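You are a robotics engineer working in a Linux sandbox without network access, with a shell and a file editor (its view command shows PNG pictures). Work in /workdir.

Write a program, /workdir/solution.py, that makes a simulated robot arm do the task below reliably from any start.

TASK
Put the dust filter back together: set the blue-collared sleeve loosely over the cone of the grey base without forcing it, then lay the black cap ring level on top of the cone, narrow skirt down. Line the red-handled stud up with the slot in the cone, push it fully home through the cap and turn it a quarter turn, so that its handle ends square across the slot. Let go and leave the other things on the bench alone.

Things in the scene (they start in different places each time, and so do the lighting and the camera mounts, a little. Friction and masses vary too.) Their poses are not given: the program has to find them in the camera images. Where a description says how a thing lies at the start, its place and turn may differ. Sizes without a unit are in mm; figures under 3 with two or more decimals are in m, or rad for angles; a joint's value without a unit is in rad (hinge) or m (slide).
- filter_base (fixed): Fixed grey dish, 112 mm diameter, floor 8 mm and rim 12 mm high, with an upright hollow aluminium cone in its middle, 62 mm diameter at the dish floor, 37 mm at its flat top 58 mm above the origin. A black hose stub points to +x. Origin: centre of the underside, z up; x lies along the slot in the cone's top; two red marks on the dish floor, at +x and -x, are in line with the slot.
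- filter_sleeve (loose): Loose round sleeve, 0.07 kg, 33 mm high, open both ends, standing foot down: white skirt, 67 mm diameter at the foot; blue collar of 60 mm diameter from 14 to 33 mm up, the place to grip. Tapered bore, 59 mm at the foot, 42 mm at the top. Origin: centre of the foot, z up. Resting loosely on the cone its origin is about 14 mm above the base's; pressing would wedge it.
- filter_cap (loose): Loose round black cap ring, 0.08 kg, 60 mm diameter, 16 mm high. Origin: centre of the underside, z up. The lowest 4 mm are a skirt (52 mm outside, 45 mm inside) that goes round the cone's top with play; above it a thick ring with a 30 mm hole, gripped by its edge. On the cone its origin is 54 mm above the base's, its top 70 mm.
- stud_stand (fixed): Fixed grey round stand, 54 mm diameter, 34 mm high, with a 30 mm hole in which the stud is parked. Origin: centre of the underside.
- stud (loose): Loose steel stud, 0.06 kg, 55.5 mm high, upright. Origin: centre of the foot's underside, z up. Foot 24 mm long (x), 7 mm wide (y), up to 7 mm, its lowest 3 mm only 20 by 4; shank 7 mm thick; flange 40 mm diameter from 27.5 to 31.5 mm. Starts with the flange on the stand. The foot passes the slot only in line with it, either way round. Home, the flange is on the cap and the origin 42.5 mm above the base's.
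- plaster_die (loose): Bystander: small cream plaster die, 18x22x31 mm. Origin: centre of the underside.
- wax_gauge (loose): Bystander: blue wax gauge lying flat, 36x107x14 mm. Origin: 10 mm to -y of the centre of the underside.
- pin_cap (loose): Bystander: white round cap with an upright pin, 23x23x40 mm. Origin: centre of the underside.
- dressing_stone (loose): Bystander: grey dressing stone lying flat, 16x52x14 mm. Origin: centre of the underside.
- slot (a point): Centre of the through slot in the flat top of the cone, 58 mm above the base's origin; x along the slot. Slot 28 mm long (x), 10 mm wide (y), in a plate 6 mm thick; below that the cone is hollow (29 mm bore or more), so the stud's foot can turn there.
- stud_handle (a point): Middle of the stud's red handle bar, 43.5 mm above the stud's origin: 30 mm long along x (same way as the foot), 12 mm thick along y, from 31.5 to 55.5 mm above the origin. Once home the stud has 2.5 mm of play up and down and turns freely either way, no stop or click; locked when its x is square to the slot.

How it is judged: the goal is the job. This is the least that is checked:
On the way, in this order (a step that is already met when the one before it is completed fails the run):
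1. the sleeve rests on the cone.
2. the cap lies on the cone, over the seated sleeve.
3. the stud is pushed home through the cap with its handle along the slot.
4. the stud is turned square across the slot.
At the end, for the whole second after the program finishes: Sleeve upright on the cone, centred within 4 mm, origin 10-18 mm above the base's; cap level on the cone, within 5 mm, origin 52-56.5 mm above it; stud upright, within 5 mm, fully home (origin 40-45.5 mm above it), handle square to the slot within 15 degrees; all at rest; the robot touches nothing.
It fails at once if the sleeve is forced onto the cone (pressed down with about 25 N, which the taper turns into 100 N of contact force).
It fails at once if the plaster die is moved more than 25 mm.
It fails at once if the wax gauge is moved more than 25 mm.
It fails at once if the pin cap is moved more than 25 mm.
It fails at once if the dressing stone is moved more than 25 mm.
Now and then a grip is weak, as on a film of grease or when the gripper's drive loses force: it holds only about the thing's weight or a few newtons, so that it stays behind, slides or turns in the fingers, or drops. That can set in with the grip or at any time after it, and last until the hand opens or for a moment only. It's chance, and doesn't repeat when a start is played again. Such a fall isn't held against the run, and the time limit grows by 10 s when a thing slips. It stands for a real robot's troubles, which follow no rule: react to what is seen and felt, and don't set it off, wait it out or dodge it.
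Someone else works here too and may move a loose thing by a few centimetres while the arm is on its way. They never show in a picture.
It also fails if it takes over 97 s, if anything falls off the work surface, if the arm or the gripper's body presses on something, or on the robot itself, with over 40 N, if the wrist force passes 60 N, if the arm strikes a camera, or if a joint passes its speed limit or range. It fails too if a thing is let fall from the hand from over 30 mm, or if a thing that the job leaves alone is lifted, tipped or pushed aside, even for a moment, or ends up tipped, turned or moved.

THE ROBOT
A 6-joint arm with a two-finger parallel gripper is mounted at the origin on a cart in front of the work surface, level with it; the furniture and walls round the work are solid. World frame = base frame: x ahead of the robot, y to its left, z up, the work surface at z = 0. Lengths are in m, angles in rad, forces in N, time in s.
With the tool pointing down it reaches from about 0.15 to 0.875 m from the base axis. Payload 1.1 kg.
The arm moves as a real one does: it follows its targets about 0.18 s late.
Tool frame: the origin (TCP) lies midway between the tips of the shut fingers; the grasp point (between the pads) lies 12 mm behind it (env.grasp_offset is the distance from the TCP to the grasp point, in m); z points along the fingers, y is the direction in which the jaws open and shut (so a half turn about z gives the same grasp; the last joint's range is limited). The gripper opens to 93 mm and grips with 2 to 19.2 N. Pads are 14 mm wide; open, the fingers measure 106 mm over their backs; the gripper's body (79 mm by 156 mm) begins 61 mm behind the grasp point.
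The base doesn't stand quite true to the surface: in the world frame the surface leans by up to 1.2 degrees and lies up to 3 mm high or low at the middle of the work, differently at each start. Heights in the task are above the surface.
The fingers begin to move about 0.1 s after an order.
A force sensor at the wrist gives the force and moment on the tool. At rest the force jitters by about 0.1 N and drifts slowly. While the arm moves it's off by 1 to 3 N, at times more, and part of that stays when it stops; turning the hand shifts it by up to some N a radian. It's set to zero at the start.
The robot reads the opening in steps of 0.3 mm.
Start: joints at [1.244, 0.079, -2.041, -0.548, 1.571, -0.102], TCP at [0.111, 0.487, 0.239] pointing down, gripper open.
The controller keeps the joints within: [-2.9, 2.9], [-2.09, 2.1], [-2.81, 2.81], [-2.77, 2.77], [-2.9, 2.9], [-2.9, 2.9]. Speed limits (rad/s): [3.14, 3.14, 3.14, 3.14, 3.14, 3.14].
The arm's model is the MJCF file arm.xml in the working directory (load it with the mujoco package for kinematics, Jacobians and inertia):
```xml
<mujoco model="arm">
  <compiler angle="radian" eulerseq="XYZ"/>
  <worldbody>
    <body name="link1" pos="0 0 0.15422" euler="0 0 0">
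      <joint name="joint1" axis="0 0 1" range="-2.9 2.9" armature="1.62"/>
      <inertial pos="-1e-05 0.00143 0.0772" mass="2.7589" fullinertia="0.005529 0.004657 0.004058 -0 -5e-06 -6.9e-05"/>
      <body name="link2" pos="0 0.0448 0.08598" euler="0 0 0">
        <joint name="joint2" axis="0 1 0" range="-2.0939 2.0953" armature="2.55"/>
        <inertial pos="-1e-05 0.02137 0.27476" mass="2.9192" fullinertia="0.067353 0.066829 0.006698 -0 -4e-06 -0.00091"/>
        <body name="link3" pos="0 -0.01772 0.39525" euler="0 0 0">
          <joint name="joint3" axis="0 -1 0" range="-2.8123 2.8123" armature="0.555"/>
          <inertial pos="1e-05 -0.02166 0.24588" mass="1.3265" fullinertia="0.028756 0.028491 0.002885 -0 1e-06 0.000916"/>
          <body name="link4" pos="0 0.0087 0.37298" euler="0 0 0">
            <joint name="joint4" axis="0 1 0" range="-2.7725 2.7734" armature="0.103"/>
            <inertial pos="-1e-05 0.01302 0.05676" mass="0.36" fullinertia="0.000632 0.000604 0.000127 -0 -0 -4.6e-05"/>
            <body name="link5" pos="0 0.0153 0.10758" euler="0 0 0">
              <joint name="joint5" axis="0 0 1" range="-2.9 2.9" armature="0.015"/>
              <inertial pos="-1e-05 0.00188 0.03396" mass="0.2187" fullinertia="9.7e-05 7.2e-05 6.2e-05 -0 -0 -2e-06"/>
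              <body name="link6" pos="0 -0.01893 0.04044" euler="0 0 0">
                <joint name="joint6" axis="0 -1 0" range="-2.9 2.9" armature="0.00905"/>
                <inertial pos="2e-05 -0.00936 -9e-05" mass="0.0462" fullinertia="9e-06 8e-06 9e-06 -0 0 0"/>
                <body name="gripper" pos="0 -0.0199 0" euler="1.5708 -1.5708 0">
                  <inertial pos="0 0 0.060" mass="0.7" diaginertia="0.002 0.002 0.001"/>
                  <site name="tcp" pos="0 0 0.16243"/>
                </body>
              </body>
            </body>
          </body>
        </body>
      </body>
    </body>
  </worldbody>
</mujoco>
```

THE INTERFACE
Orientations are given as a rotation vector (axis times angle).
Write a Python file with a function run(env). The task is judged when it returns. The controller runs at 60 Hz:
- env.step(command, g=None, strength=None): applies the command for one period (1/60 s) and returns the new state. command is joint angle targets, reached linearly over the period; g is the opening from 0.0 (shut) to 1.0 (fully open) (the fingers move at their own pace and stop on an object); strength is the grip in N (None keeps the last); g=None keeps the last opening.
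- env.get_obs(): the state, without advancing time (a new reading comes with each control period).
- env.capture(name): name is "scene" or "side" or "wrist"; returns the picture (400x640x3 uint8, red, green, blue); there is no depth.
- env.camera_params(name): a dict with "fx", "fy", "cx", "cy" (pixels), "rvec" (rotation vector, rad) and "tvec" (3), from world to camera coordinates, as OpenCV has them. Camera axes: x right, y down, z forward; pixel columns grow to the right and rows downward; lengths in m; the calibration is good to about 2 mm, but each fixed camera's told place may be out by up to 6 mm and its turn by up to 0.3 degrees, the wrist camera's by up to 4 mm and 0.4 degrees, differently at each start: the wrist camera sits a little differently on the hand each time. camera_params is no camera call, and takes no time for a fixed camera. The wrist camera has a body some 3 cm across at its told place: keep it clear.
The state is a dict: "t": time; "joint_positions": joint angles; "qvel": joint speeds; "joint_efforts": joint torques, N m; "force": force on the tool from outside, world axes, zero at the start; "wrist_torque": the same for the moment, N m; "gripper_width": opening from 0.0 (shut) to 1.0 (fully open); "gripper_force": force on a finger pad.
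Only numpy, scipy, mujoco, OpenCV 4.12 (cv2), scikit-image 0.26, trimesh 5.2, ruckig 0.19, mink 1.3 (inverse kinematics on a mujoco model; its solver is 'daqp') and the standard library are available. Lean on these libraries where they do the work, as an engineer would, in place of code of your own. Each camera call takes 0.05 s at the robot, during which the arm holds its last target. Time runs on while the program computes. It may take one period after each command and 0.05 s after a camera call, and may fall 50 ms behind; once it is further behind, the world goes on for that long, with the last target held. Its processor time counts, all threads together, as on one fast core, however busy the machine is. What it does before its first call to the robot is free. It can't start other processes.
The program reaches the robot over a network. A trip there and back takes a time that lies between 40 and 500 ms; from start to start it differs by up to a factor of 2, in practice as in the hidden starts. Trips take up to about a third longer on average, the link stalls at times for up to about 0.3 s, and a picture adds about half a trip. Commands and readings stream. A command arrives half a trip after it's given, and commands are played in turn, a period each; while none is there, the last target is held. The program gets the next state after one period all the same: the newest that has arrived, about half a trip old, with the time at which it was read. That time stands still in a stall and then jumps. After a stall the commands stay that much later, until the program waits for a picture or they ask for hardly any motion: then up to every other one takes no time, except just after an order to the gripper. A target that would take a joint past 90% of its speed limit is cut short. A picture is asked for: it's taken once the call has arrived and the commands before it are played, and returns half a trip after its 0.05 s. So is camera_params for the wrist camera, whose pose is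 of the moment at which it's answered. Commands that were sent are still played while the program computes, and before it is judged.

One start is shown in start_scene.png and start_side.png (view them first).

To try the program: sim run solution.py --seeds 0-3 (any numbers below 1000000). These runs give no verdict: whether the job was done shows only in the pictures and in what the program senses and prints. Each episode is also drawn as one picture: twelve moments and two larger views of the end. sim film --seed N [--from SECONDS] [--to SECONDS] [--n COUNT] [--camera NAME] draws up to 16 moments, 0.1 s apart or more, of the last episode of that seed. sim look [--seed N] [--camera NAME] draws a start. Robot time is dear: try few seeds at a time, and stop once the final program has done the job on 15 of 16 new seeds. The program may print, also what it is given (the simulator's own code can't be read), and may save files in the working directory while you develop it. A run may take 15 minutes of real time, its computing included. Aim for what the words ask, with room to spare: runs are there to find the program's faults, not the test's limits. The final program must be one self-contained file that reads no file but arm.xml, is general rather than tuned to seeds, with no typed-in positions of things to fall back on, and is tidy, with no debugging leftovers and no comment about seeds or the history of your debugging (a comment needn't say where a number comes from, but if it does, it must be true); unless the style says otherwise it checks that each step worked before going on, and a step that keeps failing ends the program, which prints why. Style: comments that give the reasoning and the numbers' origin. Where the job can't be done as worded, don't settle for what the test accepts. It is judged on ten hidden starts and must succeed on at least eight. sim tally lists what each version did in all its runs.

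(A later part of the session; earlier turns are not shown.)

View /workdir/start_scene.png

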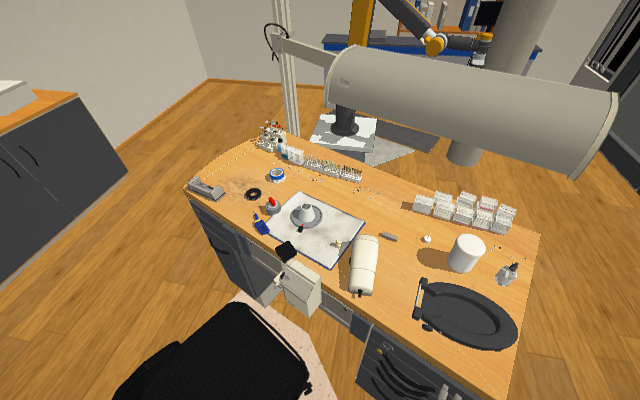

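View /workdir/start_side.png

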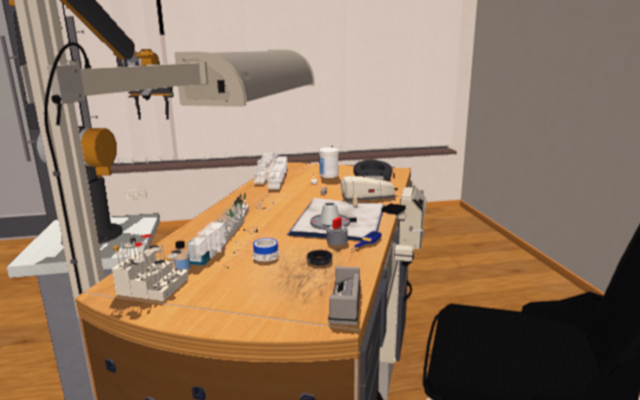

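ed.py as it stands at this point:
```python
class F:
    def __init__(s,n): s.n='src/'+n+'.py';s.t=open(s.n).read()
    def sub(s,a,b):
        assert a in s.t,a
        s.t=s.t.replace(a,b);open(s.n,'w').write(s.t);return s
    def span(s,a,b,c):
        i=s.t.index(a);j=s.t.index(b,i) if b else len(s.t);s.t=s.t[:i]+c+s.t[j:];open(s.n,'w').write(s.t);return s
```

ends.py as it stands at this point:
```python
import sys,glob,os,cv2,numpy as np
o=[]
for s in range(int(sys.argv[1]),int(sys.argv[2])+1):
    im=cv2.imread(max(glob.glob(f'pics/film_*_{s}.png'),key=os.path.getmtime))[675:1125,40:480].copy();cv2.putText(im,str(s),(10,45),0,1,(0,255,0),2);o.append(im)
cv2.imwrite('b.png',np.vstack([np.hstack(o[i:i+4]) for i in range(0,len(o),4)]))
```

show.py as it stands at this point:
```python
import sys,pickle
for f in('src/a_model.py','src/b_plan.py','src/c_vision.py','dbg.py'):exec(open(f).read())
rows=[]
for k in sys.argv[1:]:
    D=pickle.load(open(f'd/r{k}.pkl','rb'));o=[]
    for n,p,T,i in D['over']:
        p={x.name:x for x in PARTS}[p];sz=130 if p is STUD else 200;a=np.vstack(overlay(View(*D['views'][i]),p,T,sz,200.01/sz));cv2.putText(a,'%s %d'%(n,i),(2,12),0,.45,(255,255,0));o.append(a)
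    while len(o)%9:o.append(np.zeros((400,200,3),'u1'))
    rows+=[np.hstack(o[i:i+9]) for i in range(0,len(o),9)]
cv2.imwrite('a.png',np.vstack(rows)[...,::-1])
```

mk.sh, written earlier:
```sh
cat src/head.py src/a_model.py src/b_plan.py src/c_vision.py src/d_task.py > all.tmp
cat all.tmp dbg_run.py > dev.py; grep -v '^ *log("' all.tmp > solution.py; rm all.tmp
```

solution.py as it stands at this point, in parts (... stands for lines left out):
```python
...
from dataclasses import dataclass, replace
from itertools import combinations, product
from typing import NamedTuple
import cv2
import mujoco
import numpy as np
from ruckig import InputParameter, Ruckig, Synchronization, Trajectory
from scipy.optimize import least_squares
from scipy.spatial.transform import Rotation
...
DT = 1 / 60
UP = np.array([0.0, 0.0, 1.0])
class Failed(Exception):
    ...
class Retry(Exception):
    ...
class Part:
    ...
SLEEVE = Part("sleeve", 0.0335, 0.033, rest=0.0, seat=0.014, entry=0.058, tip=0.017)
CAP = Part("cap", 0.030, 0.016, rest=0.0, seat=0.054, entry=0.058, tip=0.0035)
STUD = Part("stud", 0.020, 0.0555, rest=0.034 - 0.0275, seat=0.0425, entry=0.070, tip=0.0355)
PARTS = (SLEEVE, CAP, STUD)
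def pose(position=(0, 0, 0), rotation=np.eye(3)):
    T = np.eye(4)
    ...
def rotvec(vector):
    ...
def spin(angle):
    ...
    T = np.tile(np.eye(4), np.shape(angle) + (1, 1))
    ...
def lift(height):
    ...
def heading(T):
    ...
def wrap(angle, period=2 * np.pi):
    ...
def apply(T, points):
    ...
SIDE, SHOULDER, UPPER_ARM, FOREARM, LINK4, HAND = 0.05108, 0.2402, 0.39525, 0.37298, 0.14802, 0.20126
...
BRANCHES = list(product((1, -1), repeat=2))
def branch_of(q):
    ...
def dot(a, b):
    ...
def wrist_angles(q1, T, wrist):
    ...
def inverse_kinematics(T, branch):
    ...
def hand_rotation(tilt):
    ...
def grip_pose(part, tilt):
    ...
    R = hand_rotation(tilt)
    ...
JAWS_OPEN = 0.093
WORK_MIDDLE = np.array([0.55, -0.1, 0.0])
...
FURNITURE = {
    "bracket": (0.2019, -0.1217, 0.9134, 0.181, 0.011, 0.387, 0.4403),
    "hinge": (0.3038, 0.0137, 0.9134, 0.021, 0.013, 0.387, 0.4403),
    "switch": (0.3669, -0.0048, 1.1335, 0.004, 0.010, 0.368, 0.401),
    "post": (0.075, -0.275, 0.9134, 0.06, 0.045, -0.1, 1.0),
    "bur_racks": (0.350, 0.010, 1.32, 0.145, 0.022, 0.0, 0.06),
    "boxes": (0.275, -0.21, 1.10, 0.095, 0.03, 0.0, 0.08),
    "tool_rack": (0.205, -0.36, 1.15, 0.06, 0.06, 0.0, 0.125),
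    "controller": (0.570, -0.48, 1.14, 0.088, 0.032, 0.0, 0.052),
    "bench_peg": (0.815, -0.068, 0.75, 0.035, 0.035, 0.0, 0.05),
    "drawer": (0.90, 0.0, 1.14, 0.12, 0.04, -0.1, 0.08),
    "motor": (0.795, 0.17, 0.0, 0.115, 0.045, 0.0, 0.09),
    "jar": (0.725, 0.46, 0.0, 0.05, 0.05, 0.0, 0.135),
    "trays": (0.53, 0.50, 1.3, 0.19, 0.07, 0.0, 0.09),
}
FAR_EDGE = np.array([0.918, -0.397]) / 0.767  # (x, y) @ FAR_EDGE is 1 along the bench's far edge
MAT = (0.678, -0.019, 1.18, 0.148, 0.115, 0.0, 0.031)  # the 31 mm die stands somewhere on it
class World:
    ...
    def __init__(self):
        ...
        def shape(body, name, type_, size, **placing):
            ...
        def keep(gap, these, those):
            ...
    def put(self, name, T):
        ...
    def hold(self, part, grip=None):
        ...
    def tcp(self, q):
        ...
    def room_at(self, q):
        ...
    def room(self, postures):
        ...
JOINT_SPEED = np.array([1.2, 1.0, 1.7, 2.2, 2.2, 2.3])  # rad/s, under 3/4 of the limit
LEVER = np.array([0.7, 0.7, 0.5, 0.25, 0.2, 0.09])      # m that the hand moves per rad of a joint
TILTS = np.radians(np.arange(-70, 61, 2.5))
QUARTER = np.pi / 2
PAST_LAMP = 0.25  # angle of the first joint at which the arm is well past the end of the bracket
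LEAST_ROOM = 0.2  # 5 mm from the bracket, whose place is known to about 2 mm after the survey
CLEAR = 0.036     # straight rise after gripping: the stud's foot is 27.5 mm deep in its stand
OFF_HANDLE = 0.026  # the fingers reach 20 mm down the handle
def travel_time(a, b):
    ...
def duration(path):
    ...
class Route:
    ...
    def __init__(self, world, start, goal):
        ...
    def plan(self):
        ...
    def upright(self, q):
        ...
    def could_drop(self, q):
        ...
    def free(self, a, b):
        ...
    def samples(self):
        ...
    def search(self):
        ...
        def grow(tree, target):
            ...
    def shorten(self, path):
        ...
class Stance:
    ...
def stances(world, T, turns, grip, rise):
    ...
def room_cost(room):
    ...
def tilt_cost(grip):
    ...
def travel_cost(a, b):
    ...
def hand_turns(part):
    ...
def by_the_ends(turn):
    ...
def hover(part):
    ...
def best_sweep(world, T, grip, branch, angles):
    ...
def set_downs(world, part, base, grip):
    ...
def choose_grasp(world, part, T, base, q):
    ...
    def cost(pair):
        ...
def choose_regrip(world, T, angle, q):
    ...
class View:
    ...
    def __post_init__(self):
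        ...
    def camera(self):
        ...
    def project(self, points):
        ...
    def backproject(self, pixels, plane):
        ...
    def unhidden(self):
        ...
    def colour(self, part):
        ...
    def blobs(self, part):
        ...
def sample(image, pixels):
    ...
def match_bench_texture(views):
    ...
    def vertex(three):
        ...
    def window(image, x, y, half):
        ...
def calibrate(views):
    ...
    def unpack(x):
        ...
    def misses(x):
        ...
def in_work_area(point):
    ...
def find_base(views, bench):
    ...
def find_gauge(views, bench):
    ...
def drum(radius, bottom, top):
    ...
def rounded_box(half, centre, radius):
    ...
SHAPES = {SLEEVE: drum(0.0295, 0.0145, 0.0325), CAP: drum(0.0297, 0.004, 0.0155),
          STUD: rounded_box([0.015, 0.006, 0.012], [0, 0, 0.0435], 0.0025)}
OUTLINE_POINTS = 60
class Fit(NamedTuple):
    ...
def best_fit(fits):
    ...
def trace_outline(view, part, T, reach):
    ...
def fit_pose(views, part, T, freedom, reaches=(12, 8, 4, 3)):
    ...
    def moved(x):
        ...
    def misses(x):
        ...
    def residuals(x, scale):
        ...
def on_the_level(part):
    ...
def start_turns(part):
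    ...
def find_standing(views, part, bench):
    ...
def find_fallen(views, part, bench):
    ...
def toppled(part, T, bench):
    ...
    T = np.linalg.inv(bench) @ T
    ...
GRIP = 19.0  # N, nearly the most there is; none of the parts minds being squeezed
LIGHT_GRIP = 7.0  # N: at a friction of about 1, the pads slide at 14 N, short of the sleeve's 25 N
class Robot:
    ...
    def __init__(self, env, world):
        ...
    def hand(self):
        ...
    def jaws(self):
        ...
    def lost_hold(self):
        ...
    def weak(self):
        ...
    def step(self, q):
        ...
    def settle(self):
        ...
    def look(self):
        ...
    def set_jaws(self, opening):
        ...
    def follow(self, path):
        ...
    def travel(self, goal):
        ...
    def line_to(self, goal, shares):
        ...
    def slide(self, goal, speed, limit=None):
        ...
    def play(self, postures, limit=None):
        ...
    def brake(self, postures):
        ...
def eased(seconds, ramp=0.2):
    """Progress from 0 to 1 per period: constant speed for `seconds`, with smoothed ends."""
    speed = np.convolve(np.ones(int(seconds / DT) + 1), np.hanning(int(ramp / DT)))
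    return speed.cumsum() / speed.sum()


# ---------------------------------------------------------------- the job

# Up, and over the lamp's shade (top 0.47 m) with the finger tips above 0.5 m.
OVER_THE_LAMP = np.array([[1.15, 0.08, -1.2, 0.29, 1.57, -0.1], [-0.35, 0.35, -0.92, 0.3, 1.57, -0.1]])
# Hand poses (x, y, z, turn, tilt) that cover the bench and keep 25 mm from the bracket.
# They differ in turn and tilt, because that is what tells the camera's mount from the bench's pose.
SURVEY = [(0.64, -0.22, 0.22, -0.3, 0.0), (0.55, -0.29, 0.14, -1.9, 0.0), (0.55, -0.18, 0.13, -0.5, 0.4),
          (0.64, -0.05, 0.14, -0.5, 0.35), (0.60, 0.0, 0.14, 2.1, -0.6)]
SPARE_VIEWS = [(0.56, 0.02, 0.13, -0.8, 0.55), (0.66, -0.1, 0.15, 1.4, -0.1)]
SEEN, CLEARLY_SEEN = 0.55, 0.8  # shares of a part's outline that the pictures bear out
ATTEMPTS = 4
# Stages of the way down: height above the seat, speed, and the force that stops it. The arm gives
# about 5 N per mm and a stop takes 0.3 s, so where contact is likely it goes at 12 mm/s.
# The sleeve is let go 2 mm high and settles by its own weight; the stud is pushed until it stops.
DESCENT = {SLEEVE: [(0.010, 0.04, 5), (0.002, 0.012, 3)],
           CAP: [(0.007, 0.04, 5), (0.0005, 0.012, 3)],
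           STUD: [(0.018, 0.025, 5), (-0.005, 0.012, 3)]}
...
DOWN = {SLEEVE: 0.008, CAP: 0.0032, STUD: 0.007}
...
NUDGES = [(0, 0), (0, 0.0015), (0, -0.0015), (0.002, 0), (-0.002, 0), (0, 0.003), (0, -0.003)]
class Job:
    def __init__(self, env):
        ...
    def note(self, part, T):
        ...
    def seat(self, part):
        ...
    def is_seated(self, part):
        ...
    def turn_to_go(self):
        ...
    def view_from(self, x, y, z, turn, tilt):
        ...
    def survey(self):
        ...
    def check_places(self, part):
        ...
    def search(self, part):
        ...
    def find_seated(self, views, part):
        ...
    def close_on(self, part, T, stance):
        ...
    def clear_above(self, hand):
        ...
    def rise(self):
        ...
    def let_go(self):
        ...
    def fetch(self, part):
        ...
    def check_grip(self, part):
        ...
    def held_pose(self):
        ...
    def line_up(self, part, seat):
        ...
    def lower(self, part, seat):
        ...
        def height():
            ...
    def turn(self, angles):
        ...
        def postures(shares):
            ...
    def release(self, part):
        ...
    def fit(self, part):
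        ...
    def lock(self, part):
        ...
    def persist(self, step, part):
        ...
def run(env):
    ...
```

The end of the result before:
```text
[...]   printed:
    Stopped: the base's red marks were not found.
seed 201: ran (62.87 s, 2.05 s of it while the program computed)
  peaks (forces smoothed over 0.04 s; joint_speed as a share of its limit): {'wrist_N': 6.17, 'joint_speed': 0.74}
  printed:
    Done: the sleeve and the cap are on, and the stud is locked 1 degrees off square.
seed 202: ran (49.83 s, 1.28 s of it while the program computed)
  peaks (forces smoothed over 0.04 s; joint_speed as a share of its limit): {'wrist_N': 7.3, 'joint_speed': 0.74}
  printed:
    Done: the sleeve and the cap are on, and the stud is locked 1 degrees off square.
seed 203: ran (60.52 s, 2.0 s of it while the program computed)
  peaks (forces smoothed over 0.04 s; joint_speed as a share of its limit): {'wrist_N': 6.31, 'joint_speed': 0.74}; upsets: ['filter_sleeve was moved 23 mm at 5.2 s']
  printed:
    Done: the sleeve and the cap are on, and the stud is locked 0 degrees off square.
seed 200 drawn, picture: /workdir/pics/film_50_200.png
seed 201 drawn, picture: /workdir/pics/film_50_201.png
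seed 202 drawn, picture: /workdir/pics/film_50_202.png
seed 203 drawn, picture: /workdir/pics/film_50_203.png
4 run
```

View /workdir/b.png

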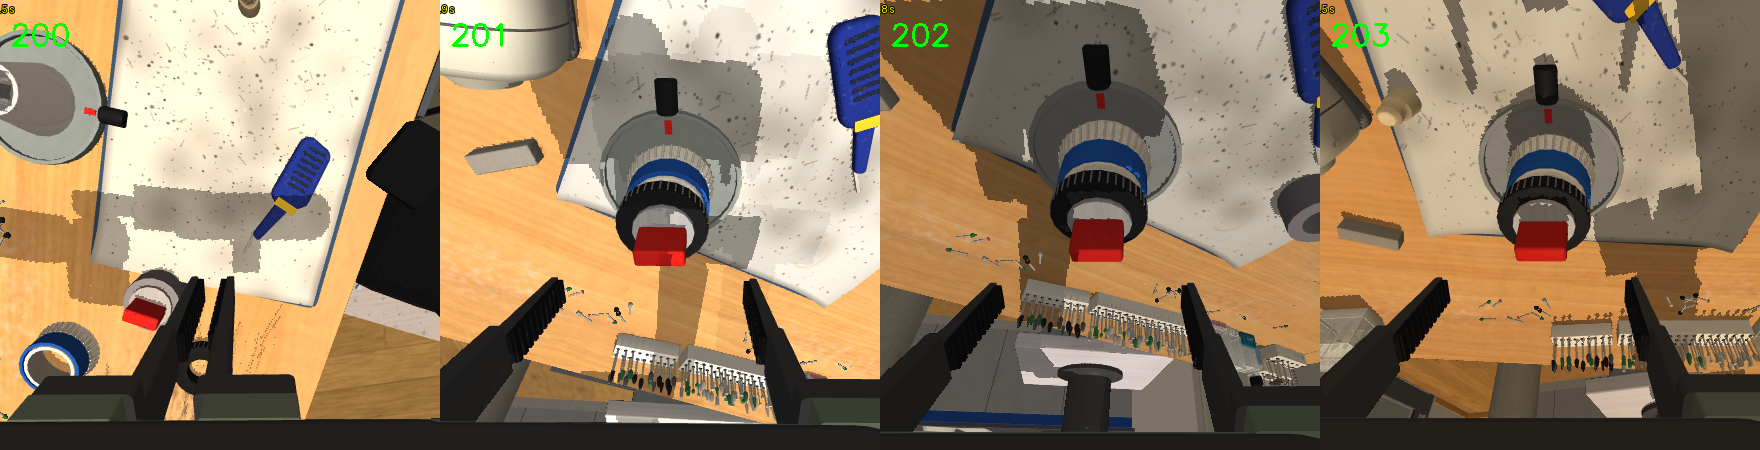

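```bash
cd /workdir && sim run dev.py --seeds 200 && cat > marks.py <<'EOF'
from solution import *
import pickle,glob,os
np.set_printoptions(precision=4,suppress=True,linewidth=170)
D=pickle.load(open(max(glob.glob('d/r*.pkl'),key=os.path.getmtime),'rb'))
V=[replace(View(*v),mount=D['mount']) for v in D['views']];floor=D['places']['bench']@lift(.0083)
for i,view in enumerate(V):
    print(i,view.camera[:3,3])
    for blob in view.blobs(STUD):
        centre, right, down = view.backproject(blob.mean(0) + [[0, 0], [1, 0], [0, 1]], floor)
        print('   ',centre,len(blob)*np.linalg.norm(np.cross(right - centre, down - centre))*1e6)
o=[v.image[...,::-1] for v in V];o+=[o[0]*0]*2
cv2.imwrite('a.png',np.vstack([np.hstack(o[i:i+3]) for i in(0,3,6)]))
L=pickle.load(open('d/lay.pkl','rb'));print(np.array([[*l[0][0],l[1]] for l in L]).T.round(2))
EOF
python marks.py
```

View /workdir/a.png

```text
seed 200: ran (17.58 s, 0.3 s of it while the program computed)
  peaks (forces smoothed over 0.04 s; joint_speed as a share of its limit): {'wrist_N': 1.67, 'joint_speed': 0.74}
  printed:
    Stopped: the base's red marks were not found.
    closest (9,)
    d/r1766376.pkl
seed 200 drawn, picture: /workdir/pics/film_51_200.png
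1 run
0 [ 0.7112 -0.2668  0.3644]
    [ 0.5679 -0.1467  0.0099] 151.7551797167796
    [0.554  0.0262 0.0095] 57.10233629466338
1 [ 0.5011 -0.3596  0.2839]
2 [ 0.6538 -0.264   0.2308]
    [ 0.5547 -0.1282  0.0097] 993.234209988953
    [0.5542 0.026  0.0095] 59.62925251902982
    [ 0.3519 -0.1653  0.0063] 82.14716507802984
    [0.4705 0.0604 0.0081] 45.862744513985206
    [-0.1086 -0.3463 -0.0013] 894.3571505027351
    [-0.1213 -0.2944 -0.0016] 1221.9019024188142
3 [ 0.7392 -0.1319  0.2473]
    [ 0.5365 -0.1595  0.0094] 1143.4645846316894
    [0.5538 0.026  0.0095] 56.50523539901198
    [ 0.3527 -0.1633  0.0063] 77.31031136214717
    [-0.1333 -0.4044 -0.0017] 133.92812023366776
    [-0.1416 -0.3739 -0.0019] 1135.9070864843673
4 [0.6276 0.0002 0.305 ]
    [0.5535 0.026  0.0095] 49.93341082281513
    [0.8291 0.1401 0.0141] 126.7431491340337
5 [ 0.6439 -0.1007  0.21  ]
    [0.5537 0.0258 0.0095] 57.45145035657421
    [ 0.3514 -0.1638  0.0063] 116.25726682619572
6 [ 0.6948 -0.0379  0.3014]
    [0.5537 0.0259 0.0095] 48.775862316458415
    [ 0.5454 -0.1694  0.0096] 551.2135633139831
    [ 0.3513 -0.163   0.0063] 53.20658755070313
[[ 0.67  0.61  0.5   0.62  0.54  0.64  0.62  0.68  0.58  0.53  0.62  0.7   0.65  0.7   0.63  0.52  0.58  0.56  0.68  0.6   0.53  0.61  0.65  0.6   0.54  0.49  0.52
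   0.69  0.6   0.58  0.56  0.67  0.53  0.51  0.56  0.56  0.53  0.6   0.64  0.64  0.59  0.68  0.69  0.56  0.48  0.57  0.6   0.7 ]
 [ 0.06 -0.01  0.07  0.07  0.07  0.03 -0.06 -0.08  0.15  0.13 -0.01  0.04 -0.01  0.02  0.05  0.04 -0.05  0.11 -0.05  0.08  0.11 -0.09  0.    0.11  0.13 -0.01  0.14
   0.    0.05  0.13  0.03  0.02 -0.04  0.01  0.03  0.07 -0.05  0.14 -0.06  0.    0.06 -0.01  0.01  0.02  0.01 -0.04  0.17  0.01]
 [-0.75 -0.24 -0.2  -0.56  0.31  0.37 -0.51 -0.63 -0.48 -0.35  0.44  0.17 -0.22 -0.21 -0.57 -0.56 -0.15 -0.59  0.22 -0.57  0.   -0.21  0.21 -0.57 -0.65 -0.4   0.1
  -0.1  -0.31 -0.52  0.15  0.55 -0.15  0.38  0.16 -0.4  -0.56  0.35  0.24  0.4   0.51  0.37  0.06 -0.56  0.2   0.4   0.53 -0.34]]
```

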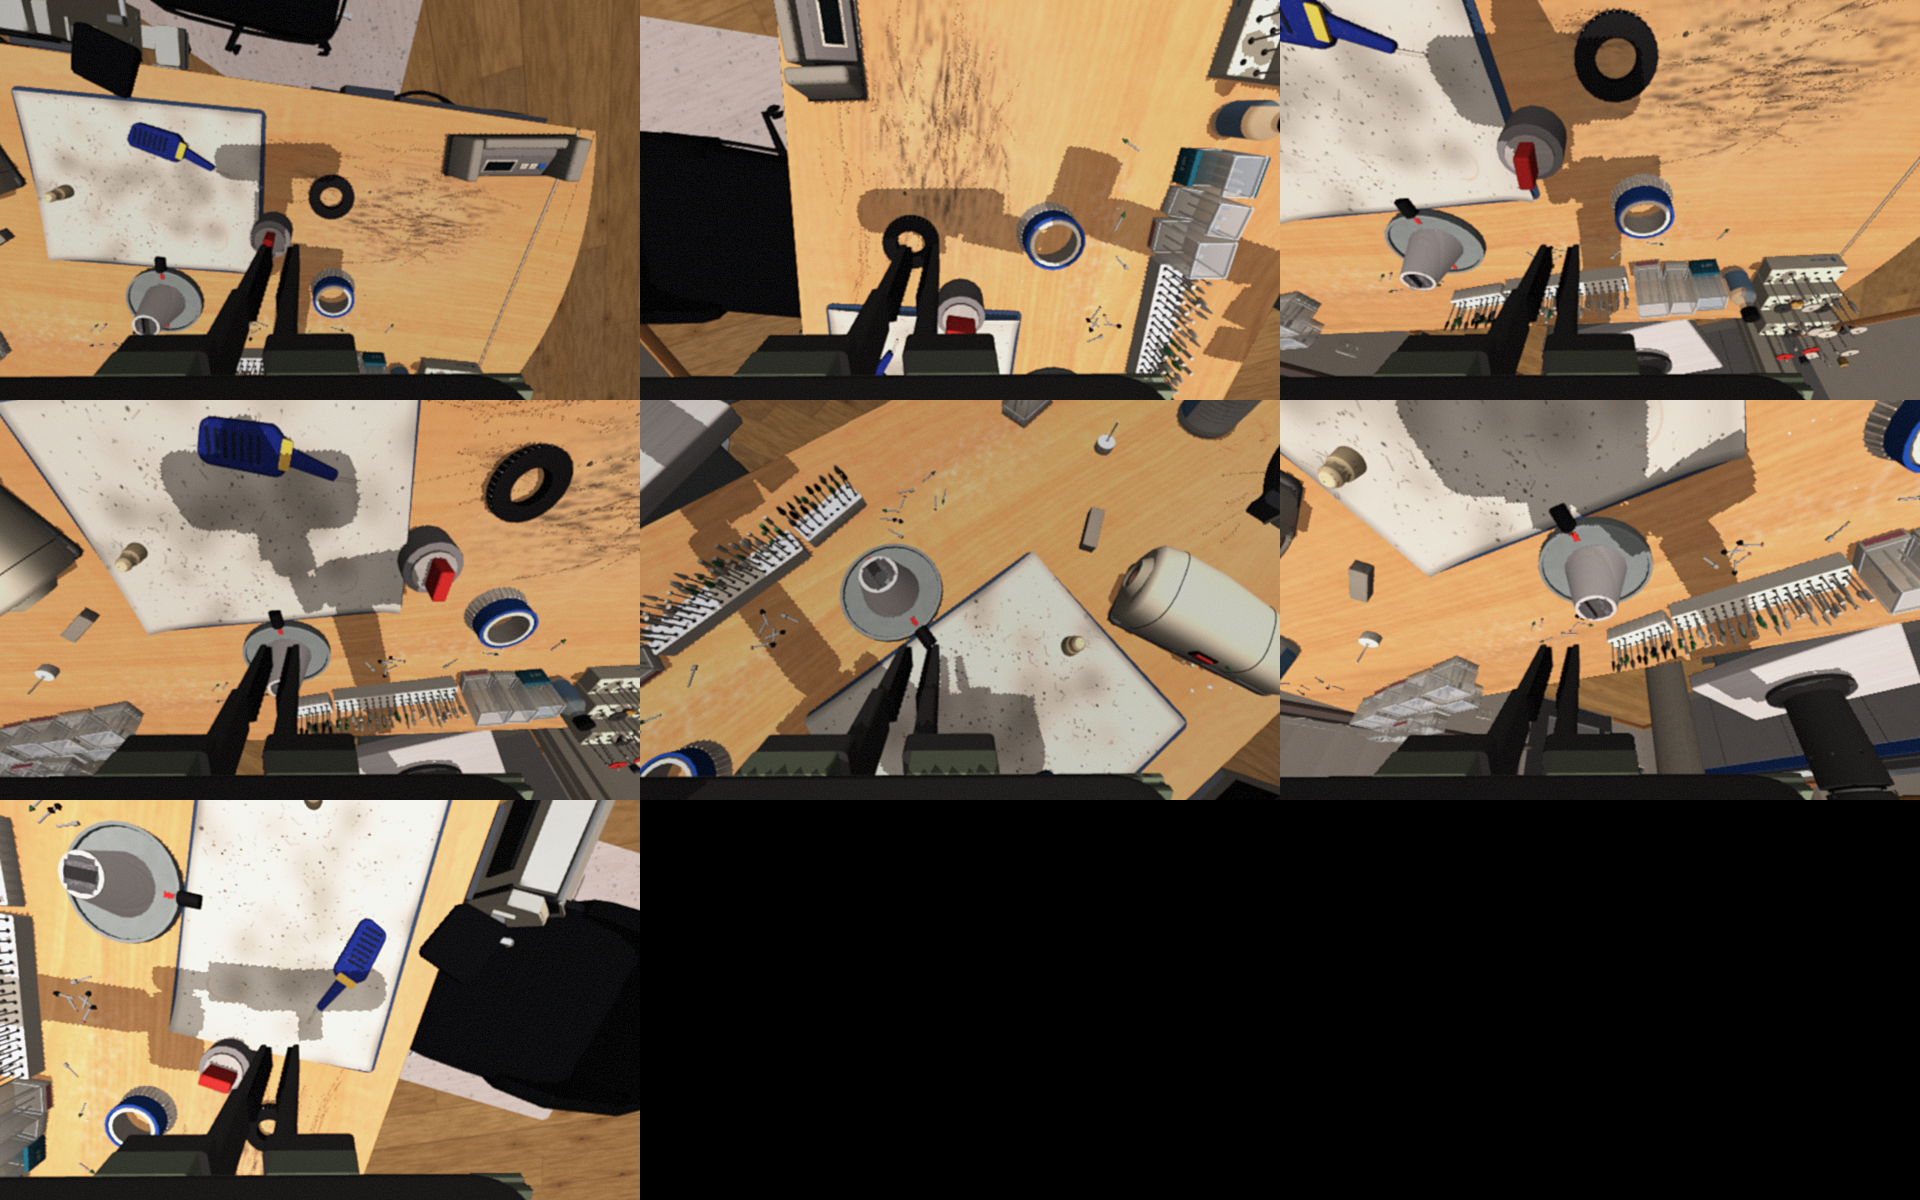

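```bash
cd /workdir && cat > vis.py <<'EOF'
from solution import *
import pickle
np.set_printoptions(precision=3,suppress=True,linewidth=170)
D=pickle.load(open('d/r1766376.pkl','rb'));V=replace(View(*D['views'][0]),mount=D['mount']);U=cv2.erode(V.unhidden(),np.ones((17,17)))
rng=np.random.default_rng(0);N=1500;W=World()
B=np.c_[rng.uniform(.45,.73,N),rng.uniform(-.11,.19,N),np.zeros(N)];yaw=np.r_[rng.uniform(-.8,.8,1200),rng.uniform(-1.6,1.6,300)]
M=B[:,None]+.044*np.array([1,-1])[None,:,None]*np.c_[np.cos(yaw),np.sin(yaw),0*yaw][:,None]+[0,0,.008]
H=lambda x,y,z,a,t:pose([x,y,z])@spin(a)@pose(rotation=hand_rotation(t))
def sees(p):
    v=replace(V,hand=H(*p));px=np.clip(v.project(M),0,[639,399]).astype(int);ok=U[px[...,1],px[...,0]]>0;c=v.camera[:3,3]
    for z in np.linspace(.008,.058,6):
        P=M+(c-M)*(z-.008)/(c[2]-.008);ok&=np.linalg.norm((P-B[:,None])[...,:2],axis=2)>.031-.25*(z-.008)+.005
    return ok*1
u=np.array([.4235,.9059,0]);F=np.linalg.inv(pose([.4252,-.0194,0],np.c_[[u[1],-u[0],0],u,UP]))
def shade(q):
    W.tcp(q);x=W.data.xpos;P=apply(F,np.vstack([np.linspace(x[i],x[i+1],15) for i in range(2,7)]))
    return np.linalg.norm(np.maximum(np.maximum([-.17,-.02,.34]-P,P-[0,.6,.47]),0),axis=1).min()
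C=[]
while len(C)<4000:
    p=tuple(float(v) for v in (rng.uniform(.45,.7).__round__(2),round(rng.uniform(-.2,.2),2),round(rng.uniform(.13,.2),2),round(rng.uniform(-3.1,3.1),1),round(rng.uniform(-.8,.6),1)))
    q=inverse_kinematics(H(*p),(1,1))
    if W.room(q)>=1 and W.room(q+[0,.03,0,0,0,0])>=1 and shade(q)>.045 and abs(q[2])>.3: C.append((p,sees(p),q))
n=sum(sees(p) for p in SURVEY);f=lambda n:(n.min(1)>=2).mean();print(f(n),[f(n+sum(sees(p) for p in SPARE_VIEWS[:k+1])) for k in range(len(SPARE_VIEWS))])
q=inverse_kinematics(H(*SURVEY[-1]),(1,1));used=[]
for k in range(4):
    p,s,q2=max((c for c in C if all(np.linalg.norm((H(*c[0])@V.mount-H(*o)@V.mount)[:3,3])>.04 for o in used)),key=lambda c:np.minimum(n+c[1],2).mean()-.002*travel_time(q,c[2]));n=n+s;used+=[p];print(p,f(n),q2,travel_time(q,q2),(H(*p)@V.mount)[:3,3]);q=q2
EOF
python vis.py
```

```text
0.6493333333333333 [np.float64(0.678), np.float64(0.748)]
(0.47, 0.15, 0.14, 2.7, 0.6) 0.85 [ 0.373  0.436 -2.397 -1.7    1.148 -2.423] 0.7110158117272353 [0.346 0.235 0.213]
(0.45, 0.19, 0.14, 2.6, 0.6) 0.9653333333333334 [ 0.495  0.397 -2.372 -1.533  1.063 -2.192] 0.10197244738591105 [0.335 0.287 0.213]
(0.68, -0.1, 0.19, 2.1, -0.3) 0.9993333333333333 [-0.28   0.638 -1.327 -0.174  1.776 -2.403] 0.6464914731833559 [ 0.683 -0.057  0.352]
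(0.66, -0.12, 0.16, 2.1, -0.4) 1.0 [-0.333  0.667 -1.347 -0.133  1.827 -2.473] 0.04352594305150999 [ 0.671 -0.091  0.324]
```

```bash
cd /workdir && sed -i 's/and shade(q)>.045/and min(shade(k) for k in np.linspace(q,[-.3,.58,-1.57,-.14,1.99,-2.42],4))>.035/; s/<4000/<6000/; s/rng.uniform(-.2,.2),2)/rng.uniform(-.3,.2),2)/; s/uniform(.45,.7)\./uniform(.42,.75)./; s/range(4):/range(5):/' vis.py && python vis.py
```

```text
0.6493333333333333 [np.float64(0.678), np.float64(0.748)]
(0.43, -0.15, 0.18, 2.2, -0.4) 0.8386666666666667 [-0.519  0.186 -1.983 -0.23   1.731 -2.749] 0.3911405529821791 [ 0.438 -0.12   0.344]
(0.43, -0.04, 0.15, 0.5, -0.6) 0.9506666666666667 [-0.428  0.275 -2.608 -1.702  2.04  -0.834] 0.8328095758584451 [ 0.429 -0.067  0.315]
(0.69, -0.05, 0.18, 1.2, -0.4) 0.9846666666666667 [-0.26   0.58  -1.597 -0.653  1.968 -1.45 ] 0.5947535295347348 [ 0.719 -0.041  0.344]
(0.42, 0.02, 0.14, 0.9, -0.6) 0.9906666666666667 [-0.339  0.217 -2.589 -1.455  2.134 -1.175] 0.5836249008152461 [ 0.43  -0.006  0.305]
(0.72, -0.07, 0.16, 1.3, -0.3) 0.9953333333333333 [-0.25   0.68  -1.445 -0.56   1.871 -1.549] 0.6729257779990114 [ 0.752 -0.042  0.322]
```

```bash
cd /workdir && python - <<'EOF'
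from ed import F
F('d_task').sub("SPARE_VIEWS = [(0.56, 0.02, 0.13, -0.8, 0.55), (0.66, -0.1, 0.15, 1.4, -0.1)]",
"""# The cone hides the red mark behind it, so these look from the near and the far side of the work.
SPARE_VIEWS = [(0.43, -0.15, 0.18, 2.2, -0.4), (0.43, -0.04, 0.15, 0.5, -0.6),
               (0.69, -0.05, 0.18, 1.2, -0.4), (0.72, -0.07, 0.16, 1.3, -0.3),
               (0.42, 0.02, 0.14, 0.9, -0.6)]""")
EOF
sh mk.sh; python - <<'EOF'
from solution import *
W=World()
Q=[inverse_kinematics(pose([x,y,z])@spin(a)@pose(rotation=hand_rotation(t)),(1,1)) for x,y,z,a,t in SURVEY+SPARE_VIEWS]
for a in np.arange(0,6.2,.8):
    W.put('bench',pose(WORK_MIDDLE,rotvec([.021*np.cos(a),.021*np.sin(a),0]))@pose(-WORK_MIDDLE))
    print(np.round([W.room(q) for q in Q],2),np.round([duration(Route(W,a,b).plan()) for a,b in zip(Q,Q[1:])],1))
EOF
sim run dev.py --seeds 200
```

```text
seed 200: ran (64.29 s, 2.81 s of it while the program computed)
  peaks (forces smoothed over 0.04 s; joint_speed as a share of its limit): {'wrist_N': 9.73, 'joint_speed': 0.74}
  printed:
    13.1 found sleeve <[ 455.6 -204.7   -0.2] r[-0.1 -1.   0. ]> 0.9916
    13.1 found cap <[ 597.8 -245.1    2.2] r[-0.1 -1.   0. ]> 1
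    13.1 found stud <[ 573.5 -153.9    8.2] r[  0.2  -1.  -29.8]> 1
    13.1 bench [-0.017  0.001  1.   ] [ 0.55  -0.1    0.001] <[512.8  43.    0.5] r[  0.1  -1.  -22.4]> <[  81.8   23.8 -144. ] r[-14.5 -14.1  89.3]>
    13.1 grasp {turn 310 tilt -42 [-0.41  0.62 -1.74  1.66 -1.27 -2.78] c0.0} {turn 340 tilt -42 [ 0.19  0.72 -1.5   1.97 -0.99 -2.36] c0.0}
    17.0 sight cap <[-1.4 -1.1 -0. ] r[0. 0. 0.]> 1
    17.0 sight sleeve <[-0.9 -0.9 -0. ] r[0. 0. 0.]> 1
    19.0 jaws 0.06012 19
    21.5 in hand sleeve <[0.1 0.  0. ] r[ 0. -0.  0.]> 0.8889
    24.4 lowered 0.002323 [-0.977 -4.443  2.455]
    26.0 placed sleeve <[ 0.3 -1.6  0. ] r[-0.  0. -0.]> 1
    26.0 grasp {turn 40 tilt -35 [-0.64  1.33 -0.51  2.7  -2.17  1.85] c0.0} {turn 60 tilt -35 [-0.18  0.71 -1.52  2.03 -2.01  2.41] c0.0}
    30.3 sight cap <[ 0.9 -0.6 -0. ] r[0. 0. 0.]> 1
    32.6 jaws 0.06012 19
    36.8 in hand cap <[ 0.2 -0.1 -0. ] r[-0.  0.  0.]> 0.9773
    38.4 lowered 0.0007372 [ 0.066  0.436 -0.974]
    40.0 placed cap <[ 0.5 -0.1  0. ] r[-0.  0. -0.]> 1
    40.0 grasp {turn 180 tilt 48 [-0.3   0.68 -1.52  1.68 -1.41  0.16] c0.3} {turn 180 tilt 48 [ 0.12  0.51 -1.71  1.71 -1.2   0.36] c3.7}
    42.6 sight stud <[-0.  -1.3 -0. ] r[-0.   0.  -0.6]> 1
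    44.7 jaws 0.01172 19
    47.0 in hand stud <[-0.  -0.1  0. ] r[-0. -0. -0.]> 1
    50.6 in hand stud <[ 0.  -0.1  0.1] r[ 0. -0. -0.]> 1
    50.6 lowered -0.0003396 [-0.147  0.435  7.238]
    52.7 turned -0.8727
    54.9 placed stud <[ 0.5  0.3 -0. ] r[  0.    0.  -51.5]> 1
    54.9 regrip {turn 270 tilt 20 [-0.06  0.72 -1.39  2.26 -1.68 -0.32] c0.0} -0.6713
    58.8 jaws 0.02976 18.97
    60.4 turned -0.6713
    62.6 placed stud <[0.  0.1 0. ] r[ 0.  -0.  91.1]> 1
    Done: the sleeve and the cap are on, and the stud is locked 1 degrees off square.
    closest (0.013, ('forearm', 'hinge'), 50.0)
    d/r1766376.pkl
seed 200 drawn, picture: /workdir/pics/film_52_200.png
1 run
Traceback (most recent call last):
  File "<stdin>", line 6, in <module>
  File "/workdir/solution.py", line 353, in plan
    raise Retry("no clear path was found")
solution.Retry: no clear path was found
```

```bash
cd /workdir && cat > sv.py <<'EOF'
from solution import *
W=World()
Q=[inverse_kinematics(pose([x,y,z])@spin(a)@pose(rotation=hand_rotation(t)),(1,1)) for x,y,z,a,t in SURVEY+SPARE_VIEWS]
def go(a,b):
    try:return duration(Route(W,a,b).plan())
    except Retry:return -1
print(np.round([[go(a,b) for b in Q] for a in Q],1))
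for a in np.arange(0,6.2,1.57):
    W.put('bench',pose(WORK_MIDDLE,rotvec([.021*np.cos(a),.021*np.sin(a),0]))@pose(-WORK_MIDDLE))
    print(np.round([W.room(q) for q in Q],2),np.round([go(a,b) for a,b in zip(Q,Q[1:])],1))
for q in np.linspace(Q[5],Q[6],9):
    W.room_at(q);print([(W.model.geom(c.geom1).name,W.model.geom(c.geom2).name,round(c.dist*1000)) for c in W.data.contact])
EOF
python sv.py
```

```text
[[ 0.4  1.   0.5  0.6  1.4  1.5 -1.   1.   1.   2.5]
 [ 1.   0.4  0.9  0.9  2.   2.2 -1.   1.6  1.7  3.1]
 [ 0.5  0.9  0.4  0.6  1.5  1.6 -1.   1.1  1.1 -1. ]
 [ 0.6  0.9  0.6  0.4  1.6  1.7  2.7  1.2  1.2  3. ]
 [ 1.4  2.   1.5  1.6  0.4  0.8  2.5  0.8  0.8  2.6]
 [ 1.5  2.2  1.6  1.7  0.8  0.4  3.3  1.   0.9  2.8]
 [-1.  -1.   3.4  2.8  2.8  3.2  0.4 -1.  -1.   0.5]
 [ 1.   1.6  1.1  1.2  0.8  1.  -1.   0.4  0.5  2.4]
 [ 1.   1.7  1.1  1.2  0.8  0.9 -1.   0.5  0.4  2.3]
 [ 2.6  2.7  2.5  2.5  3.   2.6  0.5  2.4  2.5  0.4]]
[1. 1. 1. 1. 1. 1. 1. 1. 1. 1.] [ 1.   0.9  0.6  1.6  0.8 -1.  -1.   0.5  2.3]
[1.   1.   1.   1.   1.   0.75 1.   1.   1.   1.  ] [ 1.   0.9  0.6  1.6  0.8 -1.  -1.   0.5  2.4]
[1. 1. 1. 1. 1. 1. 1. 1. 1. 1.] [ 1.   0.9  0.6  1.6  0.8  3.  -1.   0.5  2.4]
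[1.   1.   1.   1.   1.   1.   0.88 1.   1.   1.  ] [ 1.   0.9  0.6  1.6  0.8  2.8 -1.   0.5  2.3]
[]
[('forearm', 'bracket', 18)]
[('forearm', 'bracket', -3)]
[('forearm', 'bracket', -23), ('forearm', 'bracket', 20), ('motor4', 'bracket', 46)]
[('forearm', 'bracket', -26), ('motor4', 'bracket', 42)]
[('forearm', 'bracket', -25), ('motor4', 'bracket', 47)]
[('forearm', 'bracket', -19), ('forearm', 'bracket', 4)]
[('forearm', 'bracket', 2), ('forearm', 'bracket', 19)]
[('forearm', 'bracket', 22)]
```

```bash
cd /workdir && sed -i 's/ and abs(q\[2\])>.3:/ and abs(q[2])>.3 and min(W.room(np.linspace(q,inverse_kinematics(H(*s),(1,1)),12)+[0,.02,0,0,0,0]) for s in SURVEY)>=1:/; s/<6000/<12000/; s/uniform(.42,.75)\./uniform(.40,.75)./; s/uniform(.13,.2)/uniform(.13,.24)/' vis.py && python vis.py
```

```text
0.6493333333333333 [np.float64(0.8386666666666667), np.float64(0.9506666666666667), np.float64(0.9846666666666667), np.float64(0.99), np.float64(0.9953333333333333)]
(0.41, -0.15, 0.23, 2.0, -0.4) 0.848 [-0.567  0.052 -1.992 -0.132  1.784 -2.604] 0.5242023423459532 [ 0.424 -0.123  0.394]
(0.42, -0.09, 0.21, 2.0, -0.6) 0.9546666666666667 [-0.493  0.126 -1.965 -0.021  1.919 -2.583] 0.07311596443892754 [ 0.447 -0.093  0.375]
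(0.7, -0.06, 0.24, 1.4, -0.4) 0.99 [-0.27   0.551 -1.42  -0.358  1.969 -1.679] 0.42562471321767625 [ 0.727 -0.045  0.404]
(0.74, -0.05, 0.24, 1.4, -0.4) 0.996 [-0.243  0.644 -1.273 -0.316  1.97  -1.649] 0.09229381344327858 [ 0.767 -0.035  0.404]
(0.65, 0.02, 0.24, 1.9, -0.7) 0.9973333333333333 [-0.22   0.559 -1.344  0.082  2.152 -2.246] 0.25972137040962706 [ 0.682 -0.001  0.403]
```

```bash
cd /workdir && python - <<'EOF'
from ed import F
F('d_task').span("SPARE_VIEWS = ","SEEN, CLEARLY","""SPARE_VIEWS = [(0.41, -0.15, 0.23, 2.0, -0.4), (0.42, -0.09, 0.21, 2.0, -0.6),
               (0.70, -0.06, 0.24, 1.4, -0.4), (0.74, -0.05, 0.24, 1.4, -0.4)]
""")
EOF
sh mk.sh; python sv.py | head -14 | tee f.txt; grep -q -- '-1\.' f.txt || { md5sum solution.py; sim run solution.py --seeds 300-303 && python ends.py 300 303; }
```

View /workdir/b.png

```text
[[0.4 1.  0.5 0.6 1.4 1.5 1.5 1.1 1.1]
 [1.  0.4 0.9 0.9 2.  2.1 2.1 1.7 1.7]
 [0.5 0.9 0.4 0.6 1.5 1.6 1.6 1.2 1.2]
 [0.6 0.9 0.6 0.4 1.6 1.7 1.6 1.3 1.2]
 [1.4 2.  1.5 1.6 0.4 0.9 0.9 0.7 0.7]
 [1.5 2.1 1.6 1.7 0.9 0.4 0.5 0.9 1. ]
 [1.5 2.1 1.6 1.6 0.9 0.5 0.4 0.8 0.9]
 [1.1 1.7 1.2 1.3 0.7 0.9 0.8 0.4 0.5]
 [1.1 1.7 1.2 1.2 0.7 1.  0.9 0.5 0.4]]
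[1. 1. 1. 1. 1. 1. 1. 1. 1.] [1.  0.9 0.6 1.6 0.9 0.5 0.8 0.5]
[1. 1. 1. 1. 1. 1. 1. 1. 1.] [1.  0.9 0.6 1.6 0.9 0.5 0.8 0.5]
[1. 1. 1. 1. 1. 1. 1. 1. 1.] [1.  0.9 0.6 1.6 0.9 0.5 0.8 0.5]
[1. 1. 1. 1. 1. 1. 1. 1. 1.] [1.  0.9 0.6 1.6 0.9 0.5 0.8 0.5]
[]
619b679592953599c2b5799c1112d8e5  solution.py
seed 300: ran (59.2 s, 1.43 s of it while the program computed)
  peaks (forces smoothed over 0.04 s; joint_speed as a share of its limit): {'wrist_N': 10.41, 'joint_speed': 0.74}; upsets: ['filter_sleeve was moved 15 mm at 4.9 s']
  printed:
    The cap: it was not held firmly, and was put back.
    Done: the sleeve and the cap are on, and the stud is locked 0 degrees off square.
seed 301: ran (83.24 s, 14.51 s of it while the program computed)
  peaks (forces smoothed over 0.04 s; joint_speed as a share of its limit): {'wrist_N': 6.0, 'joint_speed': 0.74}; upsets: ['filter_sleeve was moved 23 mm at 4.7 s']
  printed:
    The cap: it is not where it was.
    The cap: it is not where it was.
    Done: the sleeve and the cap are on, and the stud is locked 1 degrees off square.
seed 302: ran (63.02 s, 2.52 s of it while the program computed)
  peaks (forces smoothed over 0.04 s; joint_speed as a share of its limit): {'wrist_N': 5.43, 'joint_speed': 0.74}; upsets: ['filter_sleeve was moved 35 mm at 5.0 s']
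  printed:
    The sleeve: it was not held firmly, and was put back.
    Done: the sleeve and the cap are on, and the stud is locked 1 degrees off square.
seed 303: ran (67.67 s, 2.49 s of it while the program computed)
  peaks (forces smoothed over 0.04 s; joint_speed as a share of its limit): {'wrist_N': 6.8, 'joint_speed': 0.74}
  printed:
    Done: the sleeve and the cap are on, and the stud is locked 0 degrees off square.
seed 300 drawn, picture: /workdir/pics/film_56_300.png
seed 301 drawn, picture: /workdir/pics/film_56_301.png
seed 302 drawn, picture: /workdir/pics/film_56_302.png
seed 303 drawn, picture: /workdir/pics/film_56_303.png
4 run
```

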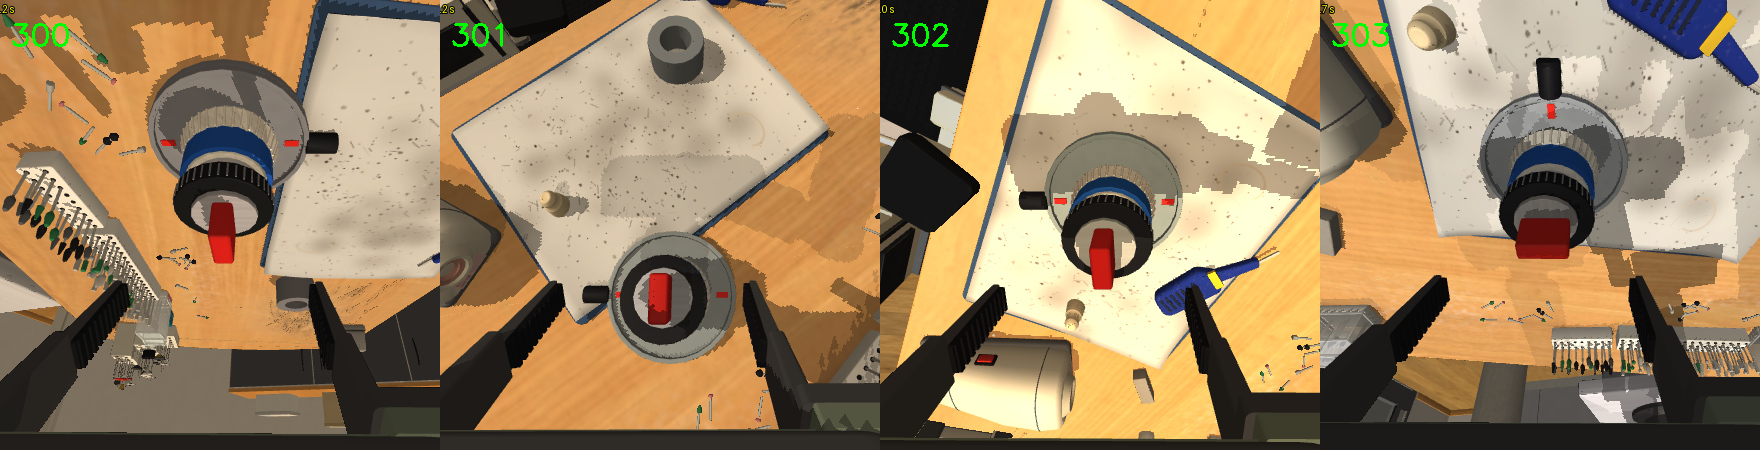

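```bash
cd /workdir && sim run dev.py --seeds 301 | tee f.txt; python show.py $(grep -o 'd/r[0-9]*' f.txt | cut -c4-)
```

View /workdir/a.png

```text
seed 301: ran (40.18 s, 1.75 s of it while the program computed)
  peaks (forces smoothed over 0.04 s; joint_speed as a share of its limit): {'wrist_N': 8.75, 'joint_speed': 0.74}; upsets: ['filter_sleeve was moved 23 mm at 4.7 s']
  printed:
    11.2 found sleeve <[ 578.7 -319.4   -2.9] r[0.2 1.  0. ]> 0.8492
    11.2 found cap <[495.7 -17.3  -0.5] r[0.2 1.  0. ]> 0.8033
    11.2 found stud <[ 683.1 -105.1    2.4] r[ 0.5  1.  32.9]> 0.9833
    11.2 bench [ 0.018 -0.003  1.   ] [ 0.55  -0.1   -0.002] <[567.8 102.2  -1.5] r[ 0.4  1.  29.3]> <[  84.2   23.3 -143.1] r[-14.5 -14.1  88.9]>
    11.2 grasp {turn 290 tilt -22 [-0.51  1.31 -0.42  2.7  -1.31 -2.47] c0.0} {turn 270 tilt -22 [ 0.21  1.11 -0.8   2.69 -1.2  -1.89] c0.0}
    16.7 sight cap <[-0.  0.  0.] r[0. 0. 0.]> 0
    16.7 sight sleeve <[-0.2 -1.4  0. ] r[0. 0. 0.]> 0.8667
    19.1 jaws 0.06012 19
    22.5 in hand sleeve <[-0. -0.  0.] r[ 0.  0. -0.]> 0.7174
    24.7 lowered 0.01043 [ 1.579 -2.978  1.04 ]
    27.0 lowered 0.0115 [ 2.229 -4.182  3.147]
    29.5 lowered 0.008065 [-0.772 -0.363  0.28 ]
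    31.3 lowered 0.01146 [-2.007 -2.487  2.004]
    33.5 lowered 0.0103 [ 5.844 -0.568  1.187]
    35.7 lowered 0.01304 [ 3.102 -4.486  2.222]
    38.0 lowered 0.01062 [-1.467  1.733  1.069]
    Stopped: the sleeve does not go down onto its seat.
    closest (0.0148, ('motor3', 'switch'), 20.3833)
    d/r1872465.pkl
seed 301 drawn, picture: /workdir/pics/film_57_301.png
1 run
```

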